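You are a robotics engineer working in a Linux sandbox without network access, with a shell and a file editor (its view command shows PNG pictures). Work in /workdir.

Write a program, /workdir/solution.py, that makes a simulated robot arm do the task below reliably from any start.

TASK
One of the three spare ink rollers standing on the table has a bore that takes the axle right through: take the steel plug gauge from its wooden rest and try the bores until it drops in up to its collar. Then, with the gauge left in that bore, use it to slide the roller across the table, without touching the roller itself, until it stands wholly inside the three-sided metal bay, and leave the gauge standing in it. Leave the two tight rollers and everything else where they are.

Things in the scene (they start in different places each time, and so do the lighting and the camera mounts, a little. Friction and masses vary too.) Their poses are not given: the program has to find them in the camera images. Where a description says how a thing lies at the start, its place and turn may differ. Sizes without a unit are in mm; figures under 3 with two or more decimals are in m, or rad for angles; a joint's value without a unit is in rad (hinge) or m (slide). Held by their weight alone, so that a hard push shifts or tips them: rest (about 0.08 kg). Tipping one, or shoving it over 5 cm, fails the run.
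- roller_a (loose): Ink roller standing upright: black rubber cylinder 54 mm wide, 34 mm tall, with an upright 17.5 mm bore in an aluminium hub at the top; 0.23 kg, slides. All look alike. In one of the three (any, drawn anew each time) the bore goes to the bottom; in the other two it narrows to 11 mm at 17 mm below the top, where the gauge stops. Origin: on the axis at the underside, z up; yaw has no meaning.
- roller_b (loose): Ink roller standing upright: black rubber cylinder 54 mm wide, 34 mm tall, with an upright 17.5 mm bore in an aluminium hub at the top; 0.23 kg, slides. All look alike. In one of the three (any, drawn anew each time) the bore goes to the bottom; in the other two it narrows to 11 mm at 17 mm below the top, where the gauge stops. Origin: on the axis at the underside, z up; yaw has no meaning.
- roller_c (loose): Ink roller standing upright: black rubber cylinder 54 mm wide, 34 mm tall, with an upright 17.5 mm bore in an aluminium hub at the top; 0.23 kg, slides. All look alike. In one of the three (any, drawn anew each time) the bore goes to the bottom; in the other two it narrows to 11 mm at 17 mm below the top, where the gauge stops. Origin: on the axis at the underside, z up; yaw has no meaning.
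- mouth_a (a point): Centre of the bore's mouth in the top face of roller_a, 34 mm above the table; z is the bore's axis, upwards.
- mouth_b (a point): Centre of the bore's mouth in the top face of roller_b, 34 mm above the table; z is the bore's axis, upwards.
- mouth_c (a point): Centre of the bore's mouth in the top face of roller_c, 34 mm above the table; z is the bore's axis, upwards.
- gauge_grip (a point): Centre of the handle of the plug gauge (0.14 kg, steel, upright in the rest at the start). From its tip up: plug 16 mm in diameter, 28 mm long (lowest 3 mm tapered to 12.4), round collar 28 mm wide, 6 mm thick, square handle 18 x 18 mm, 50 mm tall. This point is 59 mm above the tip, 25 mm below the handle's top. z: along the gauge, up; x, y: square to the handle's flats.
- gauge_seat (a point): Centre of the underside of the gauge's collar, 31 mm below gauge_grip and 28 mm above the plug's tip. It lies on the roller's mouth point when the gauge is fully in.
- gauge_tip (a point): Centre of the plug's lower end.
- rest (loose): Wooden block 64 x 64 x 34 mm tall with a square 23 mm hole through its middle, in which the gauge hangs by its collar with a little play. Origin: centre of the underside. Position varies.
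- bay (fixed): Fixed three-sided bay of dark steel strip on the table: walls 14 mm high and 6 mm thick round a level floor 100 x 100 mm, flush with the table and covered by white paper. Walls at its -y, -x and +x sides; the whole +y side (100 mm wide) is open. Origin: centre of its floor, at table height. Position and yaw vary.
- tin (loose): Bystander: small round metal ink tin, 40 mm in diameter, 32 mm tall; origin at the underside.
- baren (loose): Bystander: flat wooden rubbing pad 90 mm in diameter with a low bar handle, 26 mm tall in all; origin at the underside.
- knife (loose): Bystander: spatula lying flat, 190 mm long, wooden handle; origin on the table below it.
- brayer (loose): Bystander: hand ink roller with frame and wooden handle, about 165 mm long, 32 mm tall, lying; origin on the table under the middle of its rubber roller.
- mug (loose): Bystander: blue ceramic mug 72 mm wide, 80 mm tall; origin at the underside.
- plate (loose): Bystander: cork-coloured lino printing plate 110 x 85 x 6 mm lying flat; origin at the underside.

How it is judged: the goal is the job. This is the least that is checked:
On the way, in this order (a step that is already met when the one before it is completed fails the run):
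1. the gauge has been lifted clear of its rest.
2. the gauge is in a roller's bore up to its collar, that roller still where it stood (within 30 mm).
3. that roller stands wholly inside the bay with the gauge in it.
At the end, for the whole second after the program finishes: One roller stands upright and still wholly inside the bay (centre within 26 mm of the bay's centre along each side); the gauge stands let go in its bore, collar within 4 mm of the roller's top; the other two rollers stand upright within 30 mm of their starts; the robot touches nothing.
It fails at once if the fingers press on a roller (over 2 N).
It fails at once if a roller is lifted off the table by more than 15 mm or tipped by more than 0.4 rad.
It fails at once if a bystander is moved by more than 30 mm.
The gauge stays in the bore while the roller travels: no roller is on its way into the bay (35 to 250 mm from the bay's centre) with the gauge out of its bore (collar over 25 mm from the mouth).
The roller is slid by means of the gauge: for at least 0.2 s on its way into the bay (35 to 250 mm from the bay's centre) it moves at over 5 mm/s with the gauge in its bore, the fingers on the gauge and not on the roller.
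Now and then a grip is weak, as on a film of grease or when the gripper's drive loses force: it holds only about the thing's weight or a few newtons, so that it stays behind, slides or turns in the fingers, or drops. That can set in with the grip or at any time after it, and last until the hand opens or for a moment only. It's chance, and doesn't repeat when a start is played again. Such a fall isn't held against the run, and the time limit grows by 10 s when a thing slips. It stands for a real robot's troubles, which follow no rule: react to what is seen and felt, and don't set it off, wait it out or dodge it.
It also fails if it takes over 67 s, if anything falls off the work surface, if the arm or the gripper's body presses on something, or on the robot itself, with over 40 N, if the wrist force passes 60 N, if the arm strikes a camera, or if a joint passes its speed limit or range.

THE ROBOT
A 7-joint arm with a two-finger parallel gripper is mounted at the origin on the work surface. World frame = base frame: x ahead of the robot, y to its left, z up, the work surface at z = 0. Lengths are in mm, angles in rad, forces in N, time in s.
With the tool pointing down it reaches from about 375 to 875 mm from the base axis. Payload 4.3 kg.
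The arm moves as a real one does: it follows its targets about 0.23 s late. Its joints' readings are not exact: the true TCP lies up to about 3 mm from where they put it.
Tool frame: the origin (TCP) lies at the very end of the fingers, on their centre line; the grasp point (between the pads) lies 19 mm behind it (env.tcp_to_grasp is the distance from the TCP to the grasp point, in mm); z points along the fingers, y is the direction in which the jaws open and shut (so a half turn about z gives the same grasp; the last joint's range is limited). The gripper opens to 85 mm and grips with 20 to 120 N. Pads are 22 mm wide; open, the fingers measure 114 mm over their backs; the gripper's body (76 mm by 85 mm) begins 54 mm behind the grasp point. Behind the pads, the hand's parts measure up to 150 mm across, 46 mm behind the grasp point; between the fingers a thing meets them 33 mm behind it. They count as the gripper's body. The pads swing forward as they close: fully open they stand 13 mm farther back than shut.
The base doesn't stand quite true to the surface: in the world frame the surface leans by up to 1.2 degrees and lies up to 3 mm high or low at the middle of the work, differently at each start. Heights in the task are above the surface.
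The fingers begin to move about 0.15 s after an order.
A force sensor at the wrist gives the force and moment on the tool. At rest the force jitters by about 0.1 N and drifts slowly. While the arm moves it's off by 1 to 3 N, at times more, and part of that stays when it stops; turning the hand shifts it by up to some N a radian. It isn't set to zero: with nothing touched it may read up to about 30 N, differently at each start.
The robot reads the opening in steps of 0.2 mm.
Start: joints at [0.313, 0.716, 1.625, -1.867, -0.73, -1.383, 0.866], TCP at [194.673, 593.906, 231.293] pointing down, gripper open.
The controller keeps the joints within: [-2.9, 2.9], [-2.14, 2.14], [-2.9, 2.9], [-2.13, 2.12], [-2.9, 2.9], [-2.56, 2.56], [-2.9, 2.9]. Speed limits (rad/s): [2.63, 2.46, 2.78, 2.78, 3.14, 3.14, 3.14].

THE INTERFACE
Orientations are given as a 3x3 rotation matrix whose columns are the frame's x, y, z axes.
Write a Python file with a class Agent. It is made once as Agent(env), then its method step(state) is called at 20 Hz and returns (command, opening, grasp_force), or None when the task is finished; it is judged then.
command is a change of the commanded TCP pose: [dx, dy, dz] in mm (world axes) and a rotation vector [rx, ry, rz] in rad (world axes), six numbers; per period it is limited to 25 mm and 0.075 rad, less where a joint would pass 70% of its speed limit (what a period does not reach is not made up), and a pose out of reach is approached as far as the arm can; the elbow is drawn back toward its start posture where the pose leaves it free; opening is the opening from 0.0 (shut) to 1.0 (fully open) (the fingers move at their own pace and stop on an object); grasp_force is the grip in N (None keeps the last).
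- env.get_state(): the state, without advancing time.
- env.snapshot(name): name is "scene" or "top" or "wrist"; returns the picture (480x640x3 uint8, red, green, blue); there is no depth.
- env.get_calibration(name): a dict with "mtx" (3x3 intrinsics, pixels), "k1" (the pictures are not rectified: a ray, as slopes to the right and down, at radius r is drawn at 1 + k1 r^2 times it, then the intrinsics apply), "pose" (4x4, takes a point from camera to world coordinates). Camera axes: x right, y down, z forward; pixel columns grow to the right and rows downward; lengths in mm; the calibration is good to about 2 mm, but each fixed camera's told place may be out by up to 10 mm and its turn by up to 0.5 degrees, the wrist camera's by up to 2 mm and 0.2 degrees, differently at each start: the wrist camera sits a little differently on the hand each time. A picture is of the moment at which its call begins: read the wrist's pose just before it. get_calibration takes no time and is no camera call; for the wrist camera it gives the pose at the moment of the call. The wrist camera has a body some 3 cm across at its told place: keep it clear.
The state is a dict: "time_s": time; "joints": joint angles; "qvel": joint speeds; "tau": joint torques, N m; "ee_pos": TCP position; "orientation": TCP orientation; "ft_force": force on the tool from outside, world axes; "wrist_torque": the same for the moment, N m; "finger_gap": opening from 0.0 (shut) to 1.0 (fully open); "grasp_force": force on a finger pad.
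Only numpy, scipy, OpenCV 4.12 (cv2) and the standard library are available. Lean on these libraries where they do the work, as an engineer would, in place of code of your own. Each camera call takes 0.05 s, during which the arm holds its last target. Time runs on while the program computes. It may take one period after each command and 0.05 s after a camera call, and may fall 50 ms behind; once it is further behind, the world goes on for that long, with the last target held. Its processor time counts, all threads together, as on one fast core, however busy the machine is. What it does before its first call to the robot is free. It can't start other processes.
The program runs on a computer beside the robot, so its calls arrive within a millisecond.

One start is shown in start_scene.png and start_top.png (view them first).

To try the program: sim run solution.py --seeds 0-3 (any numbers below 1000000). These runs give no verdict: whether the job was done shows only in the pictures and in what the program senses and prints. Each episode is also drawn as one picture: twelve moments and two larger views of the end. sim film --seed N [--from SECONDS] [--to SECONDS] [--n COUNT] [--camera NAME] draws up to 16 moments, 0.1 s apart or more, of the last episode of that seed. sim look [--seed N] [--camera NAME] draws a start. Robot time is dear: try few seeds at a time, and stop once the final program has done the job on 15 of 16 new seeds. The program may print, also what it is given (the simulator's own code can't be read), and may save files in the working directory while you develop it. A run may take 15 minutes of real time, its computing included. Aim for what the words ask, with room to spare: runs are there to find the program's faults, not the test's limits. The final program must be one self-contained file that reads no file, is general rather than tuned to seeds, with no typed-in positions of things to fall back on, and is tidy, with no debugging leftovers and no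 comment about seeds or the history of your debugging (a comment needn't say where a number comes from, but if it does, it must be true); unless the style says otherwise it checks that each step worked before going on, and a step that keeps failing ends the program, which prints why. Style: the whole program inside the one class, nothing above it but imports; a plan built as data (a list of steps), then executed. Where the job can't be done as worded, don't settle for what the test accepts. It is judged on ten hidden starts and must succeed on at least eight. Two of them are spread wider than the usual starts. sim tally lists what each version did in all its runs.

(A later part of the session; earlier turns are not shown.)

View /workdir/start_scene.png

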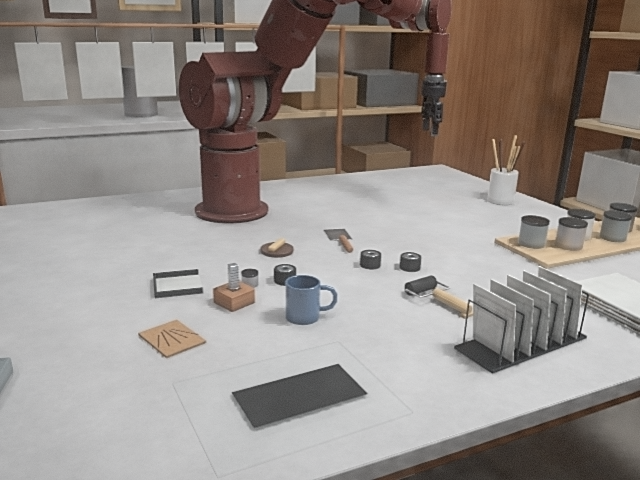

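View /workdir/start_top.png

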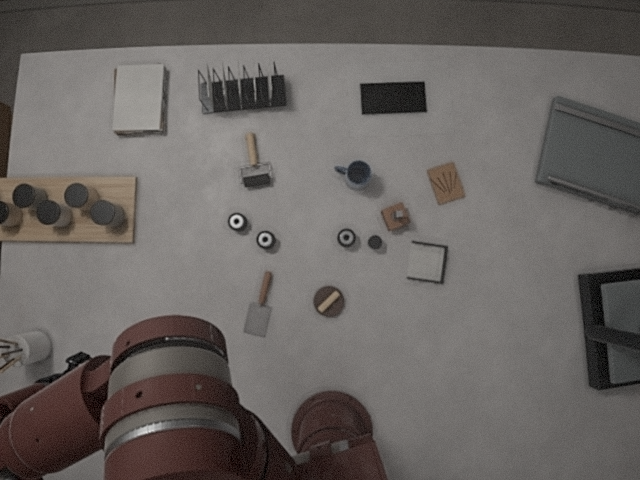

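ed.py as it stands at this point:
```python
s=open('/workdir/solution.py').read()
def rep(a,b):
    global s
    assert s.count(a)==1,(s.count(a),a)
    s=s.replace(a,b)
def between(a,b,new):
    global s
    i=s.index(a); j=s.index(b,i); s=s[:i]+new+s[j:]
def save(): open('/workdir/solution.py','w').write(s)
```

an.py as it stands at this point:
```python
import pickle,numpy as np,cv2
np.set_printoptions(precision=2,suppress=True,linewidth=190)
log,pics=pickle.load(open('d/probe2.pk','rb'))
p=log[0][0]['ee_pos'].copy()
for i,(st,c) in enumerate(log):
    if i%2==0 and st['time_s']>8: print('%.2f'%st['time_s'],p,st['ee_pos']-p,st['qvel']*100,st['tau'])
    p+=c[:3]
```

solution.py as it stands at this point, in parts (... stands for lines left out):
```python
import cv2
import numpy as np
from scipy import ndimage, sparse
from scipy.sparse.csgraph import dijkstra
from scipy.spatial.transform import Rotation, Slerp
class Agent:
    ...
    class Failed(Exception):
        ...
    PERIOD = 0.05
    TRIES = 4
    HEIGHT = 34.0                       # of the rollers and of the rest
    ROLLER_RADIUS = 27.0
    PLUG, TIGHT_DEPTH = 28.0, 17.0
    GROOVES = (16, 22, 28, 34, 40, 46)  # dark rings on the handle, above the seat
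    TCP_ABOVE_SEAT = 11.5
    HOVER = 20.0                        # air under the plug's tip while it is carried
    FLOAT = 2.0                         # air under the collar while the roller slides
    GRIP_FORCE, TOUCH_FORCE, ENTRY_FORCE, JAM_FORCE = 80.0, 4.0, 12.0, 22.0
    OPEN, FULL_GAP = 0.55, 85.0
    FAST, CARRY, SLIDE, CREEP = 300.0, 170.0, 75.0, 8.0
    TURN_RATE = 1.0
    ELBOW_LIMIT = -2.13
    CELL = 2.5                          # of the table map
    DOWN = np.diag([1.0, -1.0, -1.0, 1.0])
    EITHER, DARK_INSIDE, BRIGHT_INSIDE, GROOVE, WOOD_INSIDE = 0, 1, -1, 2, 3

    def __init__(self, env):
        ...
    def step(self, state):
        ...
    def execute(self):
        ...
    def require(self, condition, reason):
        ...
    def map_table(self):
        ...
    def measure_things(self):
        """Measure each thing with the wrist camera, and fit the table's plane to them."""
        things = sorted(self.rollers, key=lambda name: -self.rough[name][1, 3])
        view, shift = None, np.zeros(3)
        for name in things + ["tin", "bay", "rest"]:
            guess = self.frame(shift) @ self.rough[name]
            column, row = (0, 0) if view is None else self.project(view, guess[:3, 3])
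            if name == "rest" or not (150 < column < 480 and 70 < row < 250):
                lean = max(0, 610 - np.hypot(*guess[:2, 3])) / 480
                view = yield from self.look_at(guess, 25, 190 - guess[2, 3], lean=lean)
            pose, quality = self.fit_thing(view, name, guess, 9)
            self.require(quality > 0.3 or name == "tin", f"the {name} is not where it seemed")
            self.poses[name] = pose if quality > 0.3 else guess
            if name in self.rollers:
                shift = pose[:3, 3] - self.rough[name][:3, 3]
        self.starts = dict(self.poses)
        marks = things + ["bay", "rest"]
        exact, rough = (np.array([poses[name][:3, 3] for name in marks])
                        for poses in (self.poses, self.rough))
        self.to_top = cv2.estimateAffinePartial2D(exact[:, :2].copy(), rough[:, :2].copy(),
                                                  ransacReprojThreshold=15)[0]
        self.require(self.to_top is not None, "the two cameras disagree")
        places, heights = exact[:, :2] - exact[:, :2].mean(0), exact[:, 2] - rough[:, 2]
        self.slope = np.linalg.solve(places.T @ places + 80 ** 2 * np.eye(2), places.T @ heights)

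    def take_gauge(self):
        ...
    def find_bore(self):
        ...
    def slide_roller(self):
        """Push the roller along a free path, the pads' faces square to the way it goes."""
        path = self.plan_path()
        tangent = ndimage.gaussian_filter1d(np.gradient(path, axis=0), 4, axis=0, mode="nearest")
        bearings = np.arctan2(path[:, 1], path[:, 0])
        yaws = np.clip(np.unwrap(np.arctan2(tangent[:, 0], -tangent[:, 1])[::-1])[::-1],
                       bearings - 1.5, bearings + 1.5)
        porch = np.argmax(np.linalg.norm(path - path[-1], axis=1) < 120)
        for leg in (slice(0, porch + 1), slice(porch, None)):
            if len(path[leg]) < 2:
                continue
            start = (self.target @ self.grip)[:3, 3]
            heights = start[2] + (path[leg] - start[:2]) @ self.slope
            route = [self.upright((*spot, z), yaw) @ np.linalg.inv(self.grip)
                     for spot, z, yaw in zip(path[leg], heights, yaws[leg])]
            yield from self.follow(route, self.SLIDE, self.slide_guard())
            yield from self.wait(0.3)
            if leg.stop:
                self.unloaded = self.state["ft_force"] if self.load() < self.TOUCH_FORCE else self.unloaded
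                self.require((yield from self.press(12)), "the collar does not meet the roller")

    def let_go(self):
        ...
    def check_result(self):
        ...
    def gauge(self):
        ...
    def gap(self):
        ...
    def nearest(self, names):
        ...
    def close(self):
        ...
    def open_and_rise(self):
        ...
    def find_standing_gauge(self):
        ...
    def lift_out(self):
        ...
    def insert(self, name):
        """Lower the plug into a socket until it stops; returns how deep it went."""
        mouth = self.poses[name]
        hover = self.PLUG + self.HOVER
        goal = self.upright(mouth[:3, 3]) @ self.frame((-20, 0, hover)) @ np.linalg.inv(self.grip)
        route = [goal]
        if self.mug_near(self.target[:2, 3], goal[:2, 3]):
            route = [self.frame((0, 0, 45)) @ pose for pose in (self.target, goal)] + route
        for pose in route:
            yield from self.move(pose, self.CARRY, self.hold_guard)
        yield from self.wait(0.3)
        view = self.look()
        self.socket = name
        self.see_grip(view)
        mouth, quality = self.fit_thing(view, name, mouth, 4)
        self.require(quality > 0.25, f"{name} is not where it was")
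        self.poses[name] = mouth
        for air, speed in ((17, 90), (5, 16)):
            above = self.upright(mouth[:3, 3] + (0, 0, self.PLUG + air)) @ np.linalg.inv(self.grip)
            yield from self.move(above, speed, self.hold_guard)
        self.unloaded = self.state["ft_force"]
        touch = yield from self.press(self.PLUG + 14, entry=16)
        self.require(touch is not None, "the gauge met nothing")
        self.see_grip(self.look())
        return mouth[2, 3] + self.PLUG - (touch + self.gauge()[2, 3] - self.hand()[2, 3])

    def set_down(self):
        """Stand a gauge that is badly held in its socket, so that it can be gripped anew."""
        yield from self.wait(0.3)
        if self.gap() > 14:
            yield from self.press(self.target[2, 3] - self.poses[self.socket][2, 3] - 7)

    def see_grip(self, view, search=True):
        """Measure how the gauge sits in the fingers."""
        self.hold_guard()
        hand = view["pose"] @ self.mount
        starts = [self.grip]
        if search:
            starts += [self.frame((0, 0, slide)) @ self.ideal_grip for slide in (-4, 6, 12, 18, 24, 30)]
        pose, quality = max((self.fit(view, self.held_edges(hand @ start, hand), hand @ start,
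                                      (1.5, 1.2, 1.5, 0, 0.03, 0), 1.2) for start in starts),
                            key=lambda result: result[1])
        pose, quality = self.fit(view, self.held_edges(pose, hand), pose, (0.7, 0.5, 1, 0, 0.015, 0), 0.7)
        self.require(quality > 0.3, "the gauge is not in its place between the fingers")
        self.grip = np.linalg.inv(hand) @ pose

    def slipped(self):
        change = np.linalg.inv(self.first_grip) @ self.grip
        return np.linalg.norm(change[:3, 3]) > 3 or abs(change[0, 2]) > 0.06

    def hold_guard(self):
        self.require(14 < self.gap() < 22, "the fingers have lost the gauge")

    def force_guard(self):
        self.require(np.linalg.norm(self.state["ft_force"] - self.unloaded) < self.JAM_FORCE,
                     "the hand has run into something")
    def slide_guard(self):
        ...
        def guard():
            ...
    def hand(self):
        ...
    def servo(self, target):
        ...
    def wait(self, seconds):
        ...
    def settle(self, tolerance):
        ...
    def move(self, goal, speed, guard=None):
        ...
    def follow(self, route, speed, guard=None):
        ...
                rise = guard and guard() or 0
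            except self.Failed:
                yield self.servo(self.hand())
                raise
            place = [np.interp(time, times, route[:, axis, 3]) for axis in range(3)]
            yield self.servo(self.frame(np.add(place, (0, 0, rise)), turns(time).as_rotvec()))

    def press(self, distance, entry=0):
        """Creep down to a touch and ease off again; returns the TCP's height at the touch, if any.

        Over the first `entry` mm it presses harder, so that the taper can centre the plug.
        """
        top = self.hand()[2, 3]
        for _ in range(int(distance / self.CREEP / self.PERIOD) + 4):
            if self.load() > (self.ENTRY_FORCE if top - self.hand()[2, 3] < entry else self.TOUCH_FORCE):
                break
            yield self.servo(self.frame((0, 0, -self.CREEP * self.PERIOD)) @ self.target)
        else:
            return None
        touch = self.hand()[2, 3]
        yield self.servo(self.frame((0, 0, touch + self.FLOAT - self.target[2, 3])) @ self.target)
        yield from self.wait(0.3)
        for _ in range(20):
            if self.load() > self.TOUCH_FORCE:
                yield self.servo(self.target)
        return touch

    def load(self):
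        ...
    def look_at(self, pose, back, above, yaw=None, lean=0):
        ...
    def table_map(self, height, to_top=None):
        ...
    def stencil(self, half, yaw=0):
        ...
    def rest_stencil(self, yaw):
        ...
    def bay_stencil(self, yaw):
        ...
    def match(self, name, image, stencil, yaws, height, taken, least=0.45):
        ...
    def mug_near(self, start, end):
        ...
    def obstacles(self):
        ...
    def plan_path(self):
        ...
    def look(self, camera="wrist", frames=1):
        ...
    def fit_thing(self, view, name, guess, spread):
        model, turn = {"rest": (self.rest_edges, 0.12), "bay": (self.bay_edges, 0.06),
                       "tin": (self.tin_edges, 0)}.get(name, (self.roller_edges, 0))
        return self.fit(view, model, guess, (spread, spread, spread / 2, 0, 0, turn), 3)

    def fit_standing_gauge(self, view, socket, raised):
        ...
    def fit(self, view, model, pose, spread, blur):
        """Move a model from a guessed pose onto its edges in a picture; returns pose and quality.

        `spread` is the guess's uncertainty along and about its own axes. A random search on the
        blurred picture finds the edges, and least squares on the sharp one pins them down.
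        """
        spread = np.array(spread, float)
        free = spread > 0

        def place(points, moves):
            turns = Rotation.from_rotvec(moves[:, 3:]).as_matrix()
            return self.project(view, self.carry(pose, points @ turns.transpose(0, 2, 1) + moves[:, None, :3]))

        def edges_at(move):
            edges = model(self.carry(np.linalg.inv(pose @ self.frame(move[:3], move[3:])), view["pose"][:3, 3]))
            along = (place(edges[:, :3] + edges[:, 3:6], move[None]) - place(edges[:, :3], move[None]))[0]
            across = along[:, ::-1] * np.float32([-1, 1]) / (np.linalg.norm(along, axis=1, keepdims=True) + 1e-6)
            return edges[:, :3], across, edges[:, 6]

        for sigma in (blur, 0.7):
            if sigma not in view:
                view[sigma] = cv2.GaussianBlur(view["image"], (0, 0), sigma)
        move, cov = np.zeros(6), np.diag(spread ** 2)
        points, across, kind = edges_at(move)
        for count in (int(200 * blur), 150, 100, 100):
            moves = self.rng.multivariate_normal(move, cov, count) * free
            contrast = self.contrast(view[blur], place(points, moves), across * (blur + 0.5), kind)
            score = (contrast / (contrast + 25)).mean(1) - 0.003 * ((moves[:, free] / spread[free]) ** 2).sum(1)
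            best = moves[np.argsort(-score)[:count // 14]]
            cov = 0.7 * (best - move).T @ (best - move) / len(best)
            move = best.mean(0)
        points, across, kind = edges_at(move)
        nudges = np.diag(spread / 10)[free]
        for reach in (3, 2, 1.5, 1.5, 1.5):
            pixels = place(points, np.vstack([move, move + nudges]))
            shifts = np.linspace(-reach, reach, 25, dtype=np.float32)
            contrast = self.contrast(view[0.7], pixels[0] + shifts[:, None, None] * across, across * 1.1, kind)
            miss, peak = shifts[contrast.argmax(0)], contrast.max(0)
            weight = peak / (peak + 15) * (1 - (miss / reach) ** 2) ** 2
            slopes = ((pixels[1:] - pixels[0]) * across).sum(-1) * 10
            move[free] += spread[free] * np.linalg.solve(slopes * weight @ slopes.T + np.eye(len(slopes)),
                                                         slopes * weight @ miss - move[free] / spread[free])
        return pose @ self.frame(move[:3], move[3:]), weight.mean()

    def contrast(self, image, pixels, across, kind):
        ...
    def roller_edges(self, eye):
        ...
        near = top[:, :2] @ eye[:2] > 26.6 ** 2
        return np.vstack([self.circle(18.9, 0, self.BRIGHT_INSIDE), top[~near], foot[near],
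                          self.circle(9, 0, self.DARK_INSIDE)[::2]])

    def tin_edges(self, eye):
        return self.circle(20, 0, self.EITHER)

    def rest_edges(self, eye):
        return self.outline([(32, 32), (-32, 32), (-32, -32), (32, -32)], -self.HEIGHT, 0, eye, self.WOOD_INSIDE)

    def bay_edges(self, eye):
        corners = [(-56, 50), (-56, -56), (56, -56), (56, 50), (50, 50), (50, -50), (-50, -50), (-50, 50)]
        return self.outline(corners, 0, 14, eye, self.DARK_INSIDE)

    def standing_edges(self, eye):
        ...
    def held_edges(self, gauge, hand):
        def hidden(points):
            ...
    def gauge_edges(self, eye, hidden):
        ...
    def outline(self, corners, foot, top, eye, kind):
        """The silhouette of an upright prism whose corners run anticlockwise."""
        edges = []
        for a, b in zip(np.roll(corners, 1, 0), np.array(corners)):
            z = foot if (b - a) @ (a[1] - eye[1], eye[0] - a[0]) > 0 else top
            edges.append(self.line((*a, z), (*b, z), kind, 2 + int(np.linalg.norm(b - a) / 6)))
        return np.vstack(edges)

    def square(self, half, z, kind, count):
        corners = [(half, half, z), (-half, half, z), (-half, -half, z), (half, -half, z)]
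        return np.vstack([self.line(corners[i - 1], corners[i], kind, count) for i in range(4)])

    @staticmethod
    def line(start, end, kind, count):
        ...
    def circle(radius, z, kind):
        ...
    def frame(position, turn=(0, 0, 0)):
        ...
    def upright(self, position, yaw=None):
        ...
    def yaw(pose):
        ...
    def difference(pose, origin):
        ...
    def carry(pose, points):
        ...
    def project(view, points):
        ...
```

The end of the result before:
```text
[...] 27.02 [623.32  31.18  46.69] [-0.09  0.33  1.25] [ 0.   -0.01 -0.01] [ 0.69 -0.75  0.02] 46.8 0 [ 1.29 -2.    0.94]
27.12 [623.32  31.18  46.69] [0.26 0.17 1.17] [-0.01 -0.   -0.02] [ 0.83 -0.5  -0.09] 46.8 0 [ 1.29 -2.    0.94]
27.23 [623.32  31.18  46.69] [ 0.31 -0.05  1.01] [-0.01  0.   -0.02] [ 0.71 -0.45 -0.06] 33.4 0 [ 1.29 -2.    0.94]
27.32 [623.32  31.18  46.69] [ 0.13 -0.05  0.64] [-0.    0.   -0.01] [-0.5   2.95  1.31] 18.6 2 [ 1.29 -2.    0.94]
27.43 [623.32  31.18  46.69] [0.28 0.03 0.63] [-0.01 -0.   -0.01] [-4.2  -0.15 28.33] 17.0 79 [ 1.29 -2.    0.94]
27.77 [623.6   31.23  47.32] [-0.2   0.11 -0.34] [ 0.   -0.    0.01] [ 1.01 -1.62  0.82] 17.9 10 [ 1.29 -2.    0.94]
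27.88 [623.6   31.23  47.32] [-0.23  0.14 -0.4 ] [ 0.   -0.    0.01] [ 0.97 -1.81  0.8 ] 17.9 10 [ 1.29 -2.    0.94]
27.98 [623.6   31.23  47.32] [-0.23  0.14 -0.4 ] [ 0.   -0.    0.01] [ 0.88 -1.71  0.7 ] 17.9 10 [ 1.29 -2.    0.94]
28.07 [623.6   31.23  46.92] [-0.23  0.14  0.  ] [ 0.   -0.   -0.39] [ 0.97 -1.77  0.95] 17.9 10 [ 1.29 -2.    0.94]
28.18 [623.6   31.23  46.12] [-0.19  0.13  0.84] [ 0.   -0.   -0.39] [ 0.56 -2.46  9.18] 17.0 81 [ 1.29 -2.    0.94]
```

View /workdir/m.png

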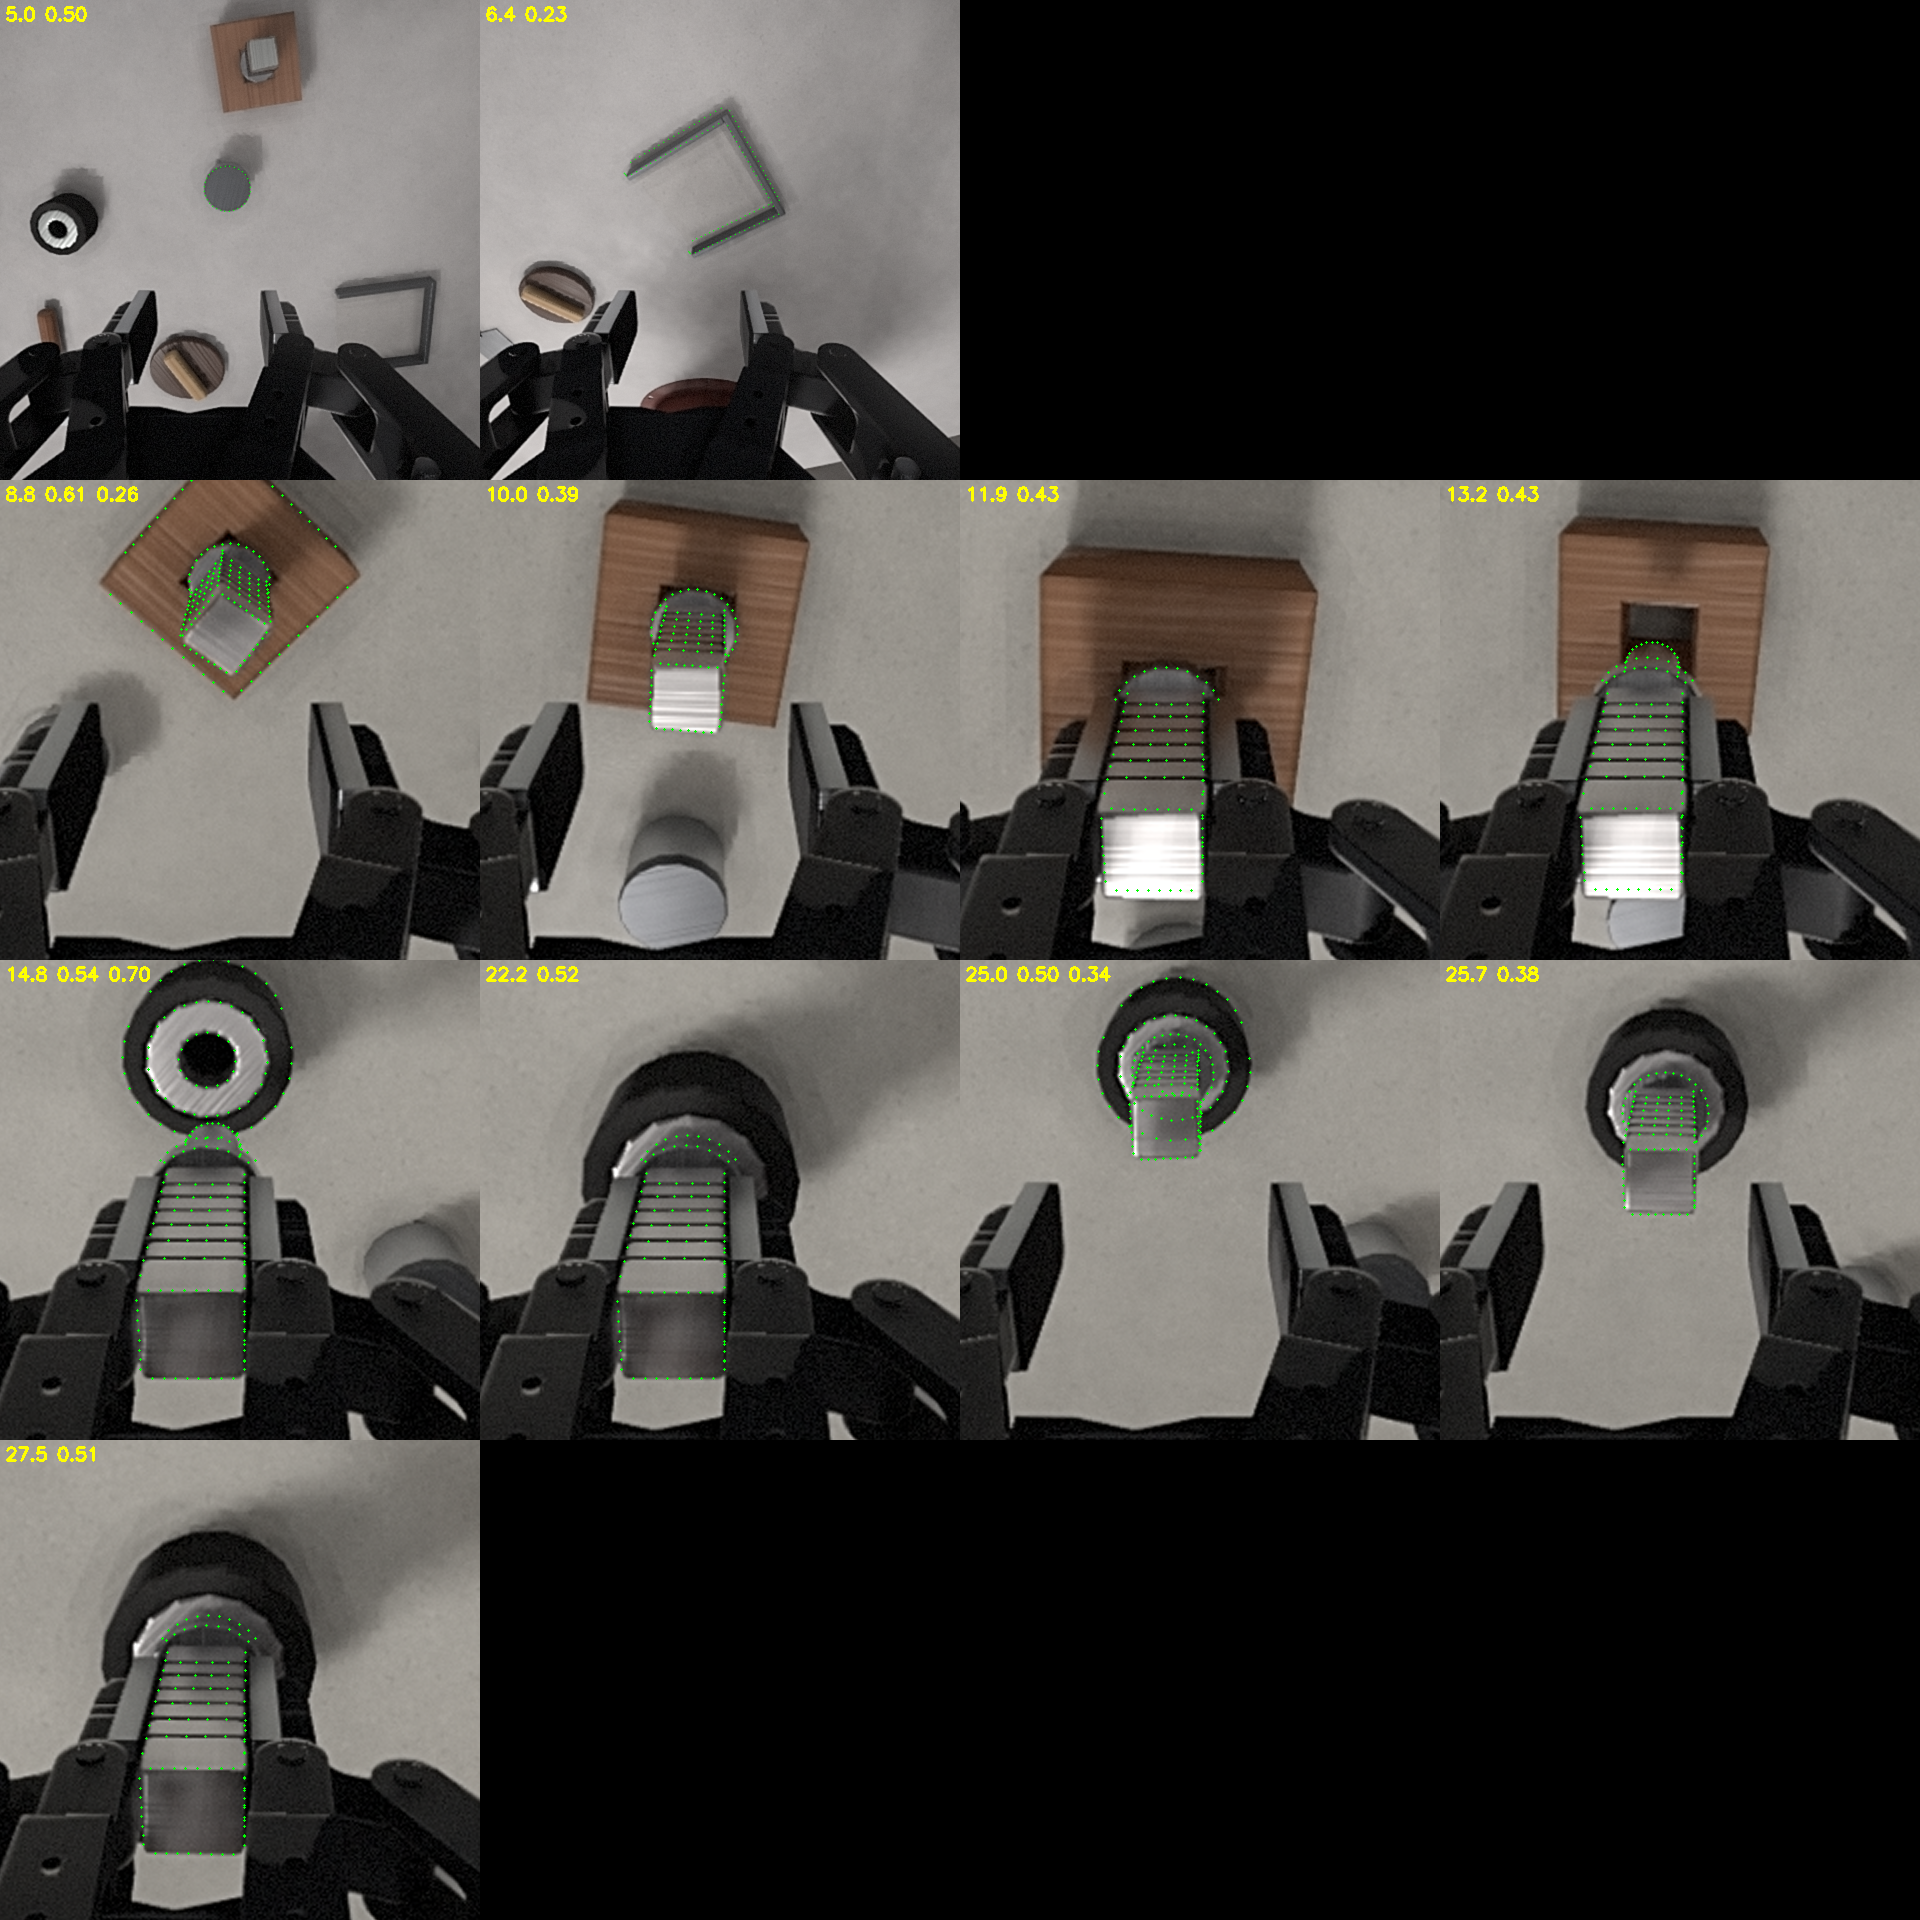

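```bash
cd /workdir; python3 - <<'E'
from ed import *
rep("80.0, 4.0, 12.0, 22.0","50.0, 4.0, 12.0, 22.0")
rep("FAST, CARRY, SLIDE, CREEP = 300.0, 170.0, 75.0, 8.0","FAST, CARRY, SLIDE, PROBE, CREEP = 300.0, 170.0, 75.0, 10.0, 4.0")
between("    def press(","    def load(",'''    def press(self):
        """Lower the gauge into its socket to a touch; returns how deep its tip then is.

        It creeps where a stop is to be expected, and presses harder at the mouth, so that the
        taper can centre the plug.
        """
        def depth(hand):
            return self.poses[self.socket][2, 3] + self.PLUG - (hand @ self.grip)[2, 3]

        while self.load() < (self.ENTRY_FORCE if depth(self.hand()) < 8 else self.TOUCH_FORCE):
            self.hold_guard()
            aim = depth(self.target)
            self.require(aim < self.PLUG + 10, "the gauge met nothing")
            speed = self.CREEP if abs(aim - self.TIGHT_DEPTH) < 2.5 or aim > self.PLUG - 2.5 else self.PROBE
            yield self.servo(self.frame((0, 0, -speed * self.PERIOD)) @ self.target)
        yield self.servo(self.frame((0, 0, self.hand()[2, 3] + self.FLOAT - self.target[2, 3])) @ self.target)
        self.see_grip(self.look())
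        return depth(self.hand())

    def unload(self):
        """Take the weight off the collar, with a brief overshoot to break the joints' friction."""
        floating = self.frame((0, 0, self.hand()[2, 3] + self.FLOAT - self.target[2, 3])) @ self.target
        for _ in range(15):
            if self.load() < self.TOUCH_FORCE:
                break
            yield self.servo(self.frame((0, 0, 3)) @ floating)
        yield self.servo(floating)

''')
between("        touch = yield from self.press(","    def set_down",'''        return (yield from self.press())

''')
rep('''            yield from self.press(self.target[2, 3] - self.poses[self.socket][2, 3] - 7)''','''            yield from self.press()''')
rep('''            start = (self.target @ self.grip)[:3, 3]
''','''            yield from self.unload()
            start = (self.target @ self.grip)[:3, 3]
''')
rep('''                self.require((yield from self.press(12)), "the collar does not meet the roller")
''','''                print((yield from self.press()))
''')
between("        pose, quality = max((self.fit(view, self.held_edges","    def hold_guard",'''        fits = [self.fit(view, self.held_edges(hand @ start, hand), hand @ start,
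                         (1.5, 1.2, 1.5, 0, 0.03, 0), 1.2) for start in starts]
        pose = fits[np.argmax([quality - 0.04 * (i > 1) for i, (_, quality) in enumerate(fits)])][0]
        pose, quality = self.fit(view, self.held_edges(pose, hand), pose, (0.7, 0.5, 1, 0, 0.015, 0), 0.7)
        self.require(quality > 0.3, "the gauge is not in its place between the fingers")
        self.grip = np.linalg.inv(hand) @ pose

    def slipped(self):
        """Whether the gauge's ends have moved in the wrist camera's sight since it was gripped."""
        ends = np.array([(0, 0, -self.PLUG), (0, 0, 56)])
        then, now = (self.carry(self.mount @ grip, ends) for grip in (self.first_grip, self.grip))
        return np.abs(then[:, :2] / then[:, 2:] - now[:, :2] / now[:, 2:]).max() > 0.02

''')
rep("for slide in (-4, 6, 12, 18, 24, 30)]","for slide in (-1, -5, 6, 12, 18, 24, 30)]")
rep('''        return self.outline(corners, 0, 14, eye, self.DARK_INSIDE)''','''        return self.outline(corners, 0, 14, eye, self.EITHER)''')
between('''        """The silhouette of an upright''',"    def square",'''        """An upright prism with anticlockwise corners: its silhouette and its near top edges."""
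        edges = []
        for a, b in zip(np.roll(corners, 1, 0), np.array(corners)):
            near = (b - a) @ (a[1] - eye[1], eye[0] - a[0]) > 0
            for z, edge in ((foot, kind), (top, self.EITHER)) if near else ((top, kind),):
                edges.append(self.line((*a, z), (*b, z), edge, 2 + int(np.linalg.norm(b - a) / 6)))
        return np.vstack(edges)

''')
save()
E
cat > t5.py <<'E'
import pickle,numpy as np,cv2,time,sys,glob
from solution import Agent
np.set_printoptions(precision=2,suppress=True,linewidth=170)
log0,pics=pickle.load(open('d/probe2.pk','rb'))
class Env:
    def get_state(s): return pics[0][4]
    def get_calibration(s,n): return pics[0][3]
a=Agent(Env());o=[]
for r in ('608_-140','658_-72'):
  log,views,fits=pickle.load(open(f'd/run_{r}.pk','rb'))
  for n,m,p,q,_ in fits:
    if m in('bay_edges','rest_edges'):
        v=views[n]; v['image']=v['image'].astype(np.float32)
        for k in range(3):
            P,Q=a.fit_thing(v,m[:-6],a.frame(np.random.randn(3)*[6,6,3])@p,9); print(r,m,p[:3,3],P[:3,3],round(a.yaw(P),3),round(Q,2))
        if m[0]=='b' and len(o)<2:
            uv=a.project(v,a.carry(P,a.bay_edges(a.carry(np.linalg.inv(P),v['pose'][:3,3]))[:,:3])); c=uv.mean(0).astype(int)-90
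            im=cv2.resize(np.uint8(v['image'])[c[1]:c[1]+180,c[0]:c[0]+180,::-1],None,fx=5,fy=5,interpolation=2)
            for u in uv: cv2.circle(im,tuple(((u-c)*5+2).astype(int).tolist()),2,(0,255,0),-1)
            o.append(im)
cv2.imwrite('m.png',np.hstack(o))
E
python3 t5.py
```

View /workdir/m.png

```text
608_-140 bay_edges [ 438.84 -277.32   -0.51] [ 439.85 -271.15   -2.86] 0.014 0.19
608_-140 bay_edges [ 438.84 -277.32   -0.51] [ 438.68 -271.09   -4.78] 0.018 0.27
608_-140 bay_edges [ 438.84 -277.32   -0.51] [ 443.28 -271.52    4.18] 0.012 0.25
608_-140 rest_edges [ 598.6  -140.27   32.51] [ 598.58 -140.24   32.53] 0.588 0.58
608_-140 rest_edges [ 598.6  -140.27   32.51] [ 598.58 -140.29   32.56] 0.588 0.57
608_-140 rest_edges [ 598.6  -140.27   32.51] [ 598.71 -140.33   33.23] 0.59 0.56
608_-140 rest_edges [ 597.89 -140.19   31.7 ] [ 600.83 -141.1    38.11] 0.59 0.39
608_-140 rest_edges [ 597.89 -140.19   31.7 ] [ 597.84 -140.18   31.42] 0.588 0.44
608_-140 rest_edges [ 597.89 -140.19   31.7 ] [ 597.88 -140.17   31.64] 0.589 0.44
658_-72 bay_edges [ 389.87 -209.88    2.82] [ 391.93 -216.69    3.05] 0.021 0.18
658_-72 bay_edges [ 389.87 -209.88    2.82] [ 384.97 -208.63   -0.29] 0.057 0.24
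658_-72 bay_edges [ 389.87 -209.88    2.82] [ 392.42 -214.71    5.61] 0.051 0.24
658_-72 bay_edges [ 386.53 -208.72   -2.11] [ 378.68 -210.22   -6.12] 0.054 0.34
658_-72 bay_edges [ 386.53 -208.72   -2.11] [ 390.95 -213.91    2.19] 0.039 0.23
658_-72 bay_edges [ 386.53 -208.72   -2.11] [ 388.71 -203.11   -3.74] 0.054 0.26
658_-72 bay_edges [ 388.13 -208.9    -0.27] [ 391.64 -214.08    3.88] 0.05 0.25
658_-72 bay_edges [ 388.13 -208.9    -0.27] [ 392.13 -214.21    4.88] 0.051 0.25
658_-72 bay_edges [ 388.13 -208.9    -0.27] [ 391.23 -214.21    4.16] 0.043 0.26
658_-72 bay_edges [ 386.96 -208.74   -1.45] [ 390.88 -213.97    2.37] 0.046 0.24
658_-72 bay_edges [ 386.96 -208.74   -1.45] [ 390.75 -211.56    2.34] 0.043 0.16
658_-72 bay_edges [ 386.96 -208.74   -1.45] [ 391.36 -210.63    3.82] 0.052 0.22
```

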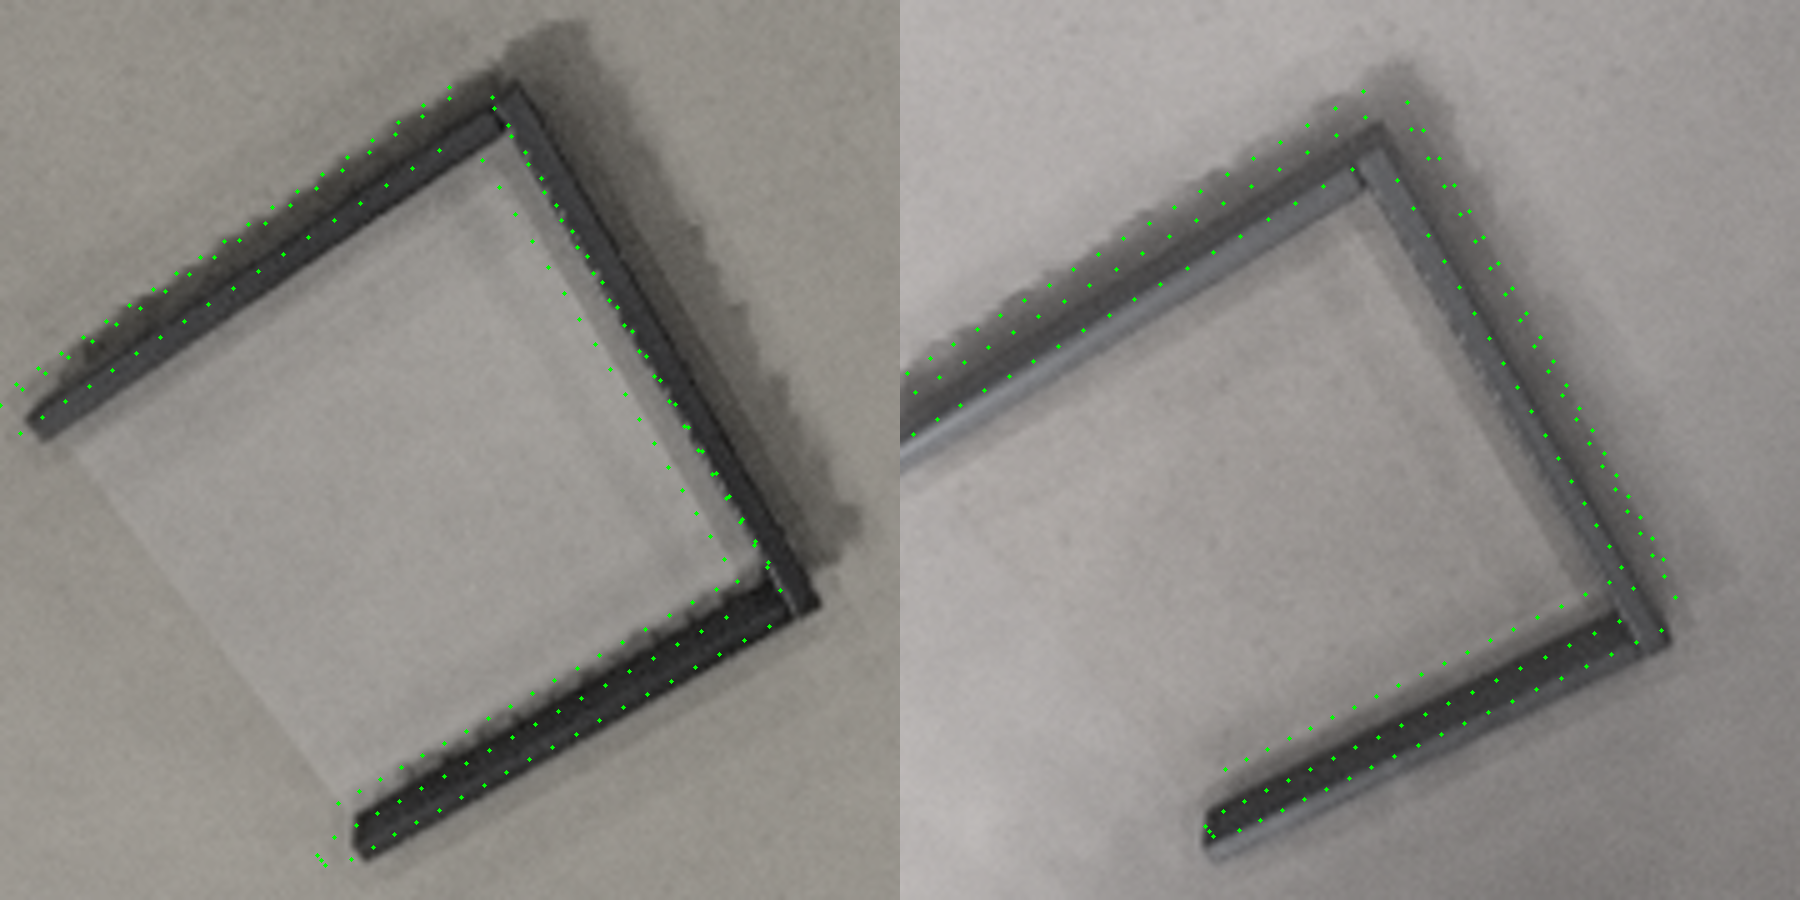

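```bash
cd /workdir; python3 - <<'E'
from ed import *
rep('''        return self.outline(corners, 0, 14, eye, self.EITHER)''','''        return self.outline(corners, 0, 14, eye, self.DARK_INSIDE)''')
between('''        """An upright prism''',"    def square",'''        """The silhouette of an upright prism whose corners run anticlockwise."""
        edges = []
        for a, b in zip(np.roll(corners, 1, 0), np.array(corners)):
            z = foot if (b - a) @ (a[1] - eye[1], eye[0] - a[0]) > 0 else top
            edges.append(self.line((*a, z), (*b, z), kind, 2 + int(np.linalg.norm(b - a) / 6)))
        return np.vstack(edges)

''')
rep('''        return self.fit(view, model, guess, (spread, spread, spread / 2, 0, 0, turn), 3)
''','''        coarse = self.fit(view, model, guess, (spread, spread, spread / 2, 0, 0, turn), 3)
        fine = self.fit(view, model, coarse[0], (2.5, 2.5, 3, 0, 0, turn / 3), 1.2)
        return max(coarse, fine, key=lambda result: result[1])
''')
rep("for count in (int(200 * blur), 150, 100, 100):","for count in (int(250 * blur) + 100, 200, 150, 100):")
rep('''            self.require(quality > 0.3 or name == "tin", f"the {name} is not where it seemed")
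            self.poses[name] = pose if quality > 0.3 else guess
''','''            seen = quality > (0.15 if name == "bay" else 0.3)
            self.require(seen or name == "tin", f"the {name} is not where it seemed")
            self.poses[name] = pose if seen else guess
''')
save()
E
python3 t5.py;  cat solution.py hook.py > dev.py; sim run dev.py --seeds 0-1
```

```text
608_-140 bay_edges [ 438.84 -277.32   -0.51] [ 438.84 -277.32   -0.53] 0.012 0.53
608_-140 bay_edges [ 438.84 -277.32   -0.51] [ 438.82 -277.31   -0.58] 0.012 0.53
608_-140 bay_edges [ 438.84 -277.32   -0.51] [ 438.83 -277.32   -0.51] 0.012 0.53
608_-140 rest_edges [ 598.6  -140.27   32.51] [ 598.59 -140.28   32.52] 0.588 0.65
608_-140 rest_edges [ 598.6  -140.27   32.51] [ 598.55 -140.19   32.08] 0.589 0.65
608_-140 rest_edges [ 598.6  -140.27   32.51] [ 598.6  -140.27   32.54] 0.589 0.65
608_-140 rest_edges [ 597.89 -140.19   31.7 ] [ 597.95 -140.23   31.91] 0.588 0.61
608_-140 rest_edges [ 597.89 -140.19   31.7 ] [ 597.77 -140.17   31.28] 0.587 0.61
608_-140 rest_edges [ 597.89 -140.19   31.7 ] [ 597.86 -140.18   31.52] 0.588 0.6
658_-72 bay_edges [ 389.87 -209.88    2.82] [ 391.75 -209.8     4.8 ] 0.057 0.35
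658_-72 bay_edges [ 389.87 -209.88    2.82] [ 391.99 -209.81    5.52] 0.055 0.35
658_-72 bay_edges [ 389.87 -209.88    2.82] [ 392.05 -209.82    5.59] 0.056 0.35
658_-72 bay_edges [ 386.53 -208.72   -2.11] [ 391.45 -209.35    3.92] 0.055 0.38
658_-72 bay_edges [ 386.53 -208.72   -2.11] [ 391.55 -209.37    4.12] 0.054 0.37
658_-72 bay_edges [ 386.53 -208.72   -2.11] [ 391.85 -209.44    4.85] 0.055 0.37
658_-72 bay_edges [ 388.13 -208.9    -0.27] [ 383.62 -208.22   -6.55] 0.052 0.43
658_-72 bay_edges [ 388.13 -208.9    -0.27] [ 383.58 -208.23   -6.66] 0.053 0.43
658_-72 bay_edges [ 388.13 -208.9    -0.27] [ 391.94 -209.48    5.18] 0.052 0.36
658_-72 bay_edges [ 386.96 -208.74   -1.45] [ 391.93 -209.45    5.17] 0.053 0.36
658_-72 bay_edges [ 386.96 -208.74   -1.45] [ 391.85 -209.41    5.02] 0.052 0.36
658_-72 bay_edges [ 386.96 -208.74   -1.45] [ 386.37 -209.54    3.58] 0.049 0.37
seed 0: ran (41.74 s, 0.94 s of it while the program computed)
  peaks (forces smoothed over 0.04 s; joint_speed as a share of its limit): {'wrist_N': 24.09, 'joint_speed': 0.43}
  printed:
    [0.0] map the table
    [0.0] measure the things
        roller 3 [580.9  336.81  36.67] 0.77
        roller 2 [608.96 252.07  36.01] 0.77
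        roller 1 [623.42  31.16  33.62] 0.78
        tin [533.34 -51.71  41.52] 0.69
        bay [ 438.78 -277.36   -0.55] 0.54
        rest [ 598.63 -140.27   32.67] 0.66
    [7.9] take the gauge
        rest [ 597.98 -140.21   31.82] 0.6
        standing [ 598.6  -141.     31.07] 0.73 0.28
        [11.9] grip [ 0.34 -1.13  9.94] 0.008 [0.4  0.41 0.39 0.41 0.33 0.35 0.4  0.4  0.44] 17.4
        [13.2] grip [ 0.47 -1.01  9.91] 0.006 [0.43 0.43 0.38 0.38 0.32 0.25 0.29 0.26 0.43] 17.4
    [13.2] find the through bore
        [14.8] grip [ 0.03 -0.96 17.37] 0.002 [0.46 0.47 0.36 0.55 0.48 0.33 0.3  0.31 0.56] 17.2
        roller 1 [623.98  30.86  34.67] 0.7
        [21.4] grip [ 0.14 -0.96 17.31] 0.0 [0.55 0.47 0.37 0.55 0.5  0.39 0.39 0.42 0.55] 17.2
        press peak [1.32 0.49 8.34] before stop [0.75 0.49 0.88] xy err [1.54 0.48] end load 15.3
    21.4 s: the gauge goes 28.7 mm into roller 1
    log 608_-140
    21.4 s: 'find the through bore' failed: the gauge has slipped in the fingers
    [21.4] take the gauge
        [21.8] grip [ 0.02 -0.94 17.29] 0.003 [0.55 0.46 0.39 0.55 0.52 0.4  0.38 0.34 0.55] 17.2
        press peak [ 3.54  0.12 15.54] before stop  xy err [0.05 0.08] end load 15.6
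        roller 1 [623.64  30.9   34.56] 0.51
        standing [624.22  30.72  34.88] 0.09 0.37
        [26.3] grip [-0.05 -0.86 12.51] -0.017 [0.51 0.51 0.48 0.51 0.43 0.37 0.35 0.42 0.51] 17.4
    [26.3] find the through bore
    [26.3] slide the roller
        [35.4] grip [ 0.41 -0.83 12.12] -0.022 [0.46 0.46 0.38 0.47 0.37 0.3  0.39 0.46 0.47] 17.4
        press peak [2.73 2.81 7.65] before stop [1.85 1.03 1.49] xy err [1.5  1.73] end load 16.1
    31.239530975567597
    [38.0] let go
    [39.2] check the result
        roller 1 [ 439.18 -275.12   30.3 ] 0.51
        standing [ 440.55 -276.85   30.67] 1.45 0.36
    40.3 s: done, roller 1 stands in the bay
    bay offset [ 0.43  2.23 30.85] moved [357.4, 0.0, 0.0]
    log 608_-140
seed 1: stopped at 45.34 s: the force at the wrist passed 60 N (45.34 s, 1.17 s of it while the program computed)
  peaks (forces smoothed over 0.04 s; joint_speed as a share of its limit): {'wrist_N': 64.91, 'joint_speed': 0.43}
  printed:
    [0.0] map the table
    [0.0] measure the things
        roller 3 [550.03 333.13  31.09] 0.72
        roller 1 [566.38 213.38  28.55] 0.72
        roller 2 [539.79 107.82  29.84] 0.73
        tin [566.72 -52.    37.99] 0.57
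        bay [ 391.6  -209.83    4.24] 0.34
        rest [662.18 -84.21  31.12] 0.55
    [7.9] take the gauge
        rest [662.93 -84.44  32.89] 0.44
        standing [663.49 -84.77  32.93] 0.08 0.24
        [11.5] grip [-2.46 -3.45 16.36] -0.003 [0.4  0.35 0.36 0.48 0.32 0.4  0.33 0.33 0.48] 17.4
        [12.8] grip [-2.83 -3.2  16.44] 0.005 [0.5  0.46 0.41 0.49 0.31 0.3  0.26 0.27 0.51] 17.4
    [12.8] find the through bore
        [14.9] grip [-2.04 -3.18 15.08] 0.003 [0.49 0.42 0.4  0.45 0.31 0.28 0.28 0.27 0.47] 17.4
        roller 2 [540.31 108.02  30.79] 0.65
        [19.3] grip [-1.84 -3.03 14.58] 0.005 [0.47 0.34 0.36 0.44 0.26 0.33 0.27 0.34 0.49] 17.4
        press peak [0.73 0.86 7.  ] before stop [0.73 0.86 0.66] xy err [2.7  0.53] end load 10.1
    19.3 s: the gauge goes 16.7 mm into roller 2
        [20.5] grip [-2.14 -3.2  14.79] 0.008 [0.49 0.41 0.45 0.48 0.3  0.27 0.29 0.32 0.49] 17.4
        [21.7] grip [-2.94 -3.31 16.6 ] 0.006 [0.5  0.38 0.42 0.48 0.26 0.3  0.25 0.27 0.48] 17.4
        roller 1 [566.21 216.69  29.99] 0.63
        [28.3] grip [-1.95 -3.1  14.95] 0.003 [0.49 0.38 0.43 0.5  0.32 0.4  0.33 0.35 0.49] 17.4
        press peak [1.83 3.01 9.5 ] before stop [1.83 3.01 1.81] xy err [0.52 1.11] end load 18.2
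    28.3 s: the gauge goes 27.4 mm into roller 1
    [28.3] slide the roller
        [38.0] grip [-1.46 -3.45 42.07] -0.042 [0.41 0.33 0.36 0.39 0.32 0.3  0.33 0.48 0.49] 17.4
        press peak [ 1.92  3.46 10.86] before stop [1.59 1.72 3.16] xy err [2.76 2.33] end load 20.1
    58.90192129043163
    log 658_-72
    39.0 s: 'slide the roller' failed: the gauge is not in its place between the fingers
    [39.0] take the gauge
        [40.1] grip [-2.94 -3.25 16.44] 0.007 [0.33 0.22 0.29 0.43 0.26 0.26 0.28 0.31 0.47] 17.4
        press peak [4.57 2.23 9.73] before stop [3.6  2.23 2.32] xy err [2.45 2.18] end load 19.4
        roller 1 [ 425.69 -105.85   20.29] 0.25
        standing [ 424.06 -104.58   21.05] 0.68 0.29
seed 0 drawn, picture: /workdir/pics/film_10_0.png
seed 1 drawn, picture: /workdir/pics/film_10_1.png
2 run
```

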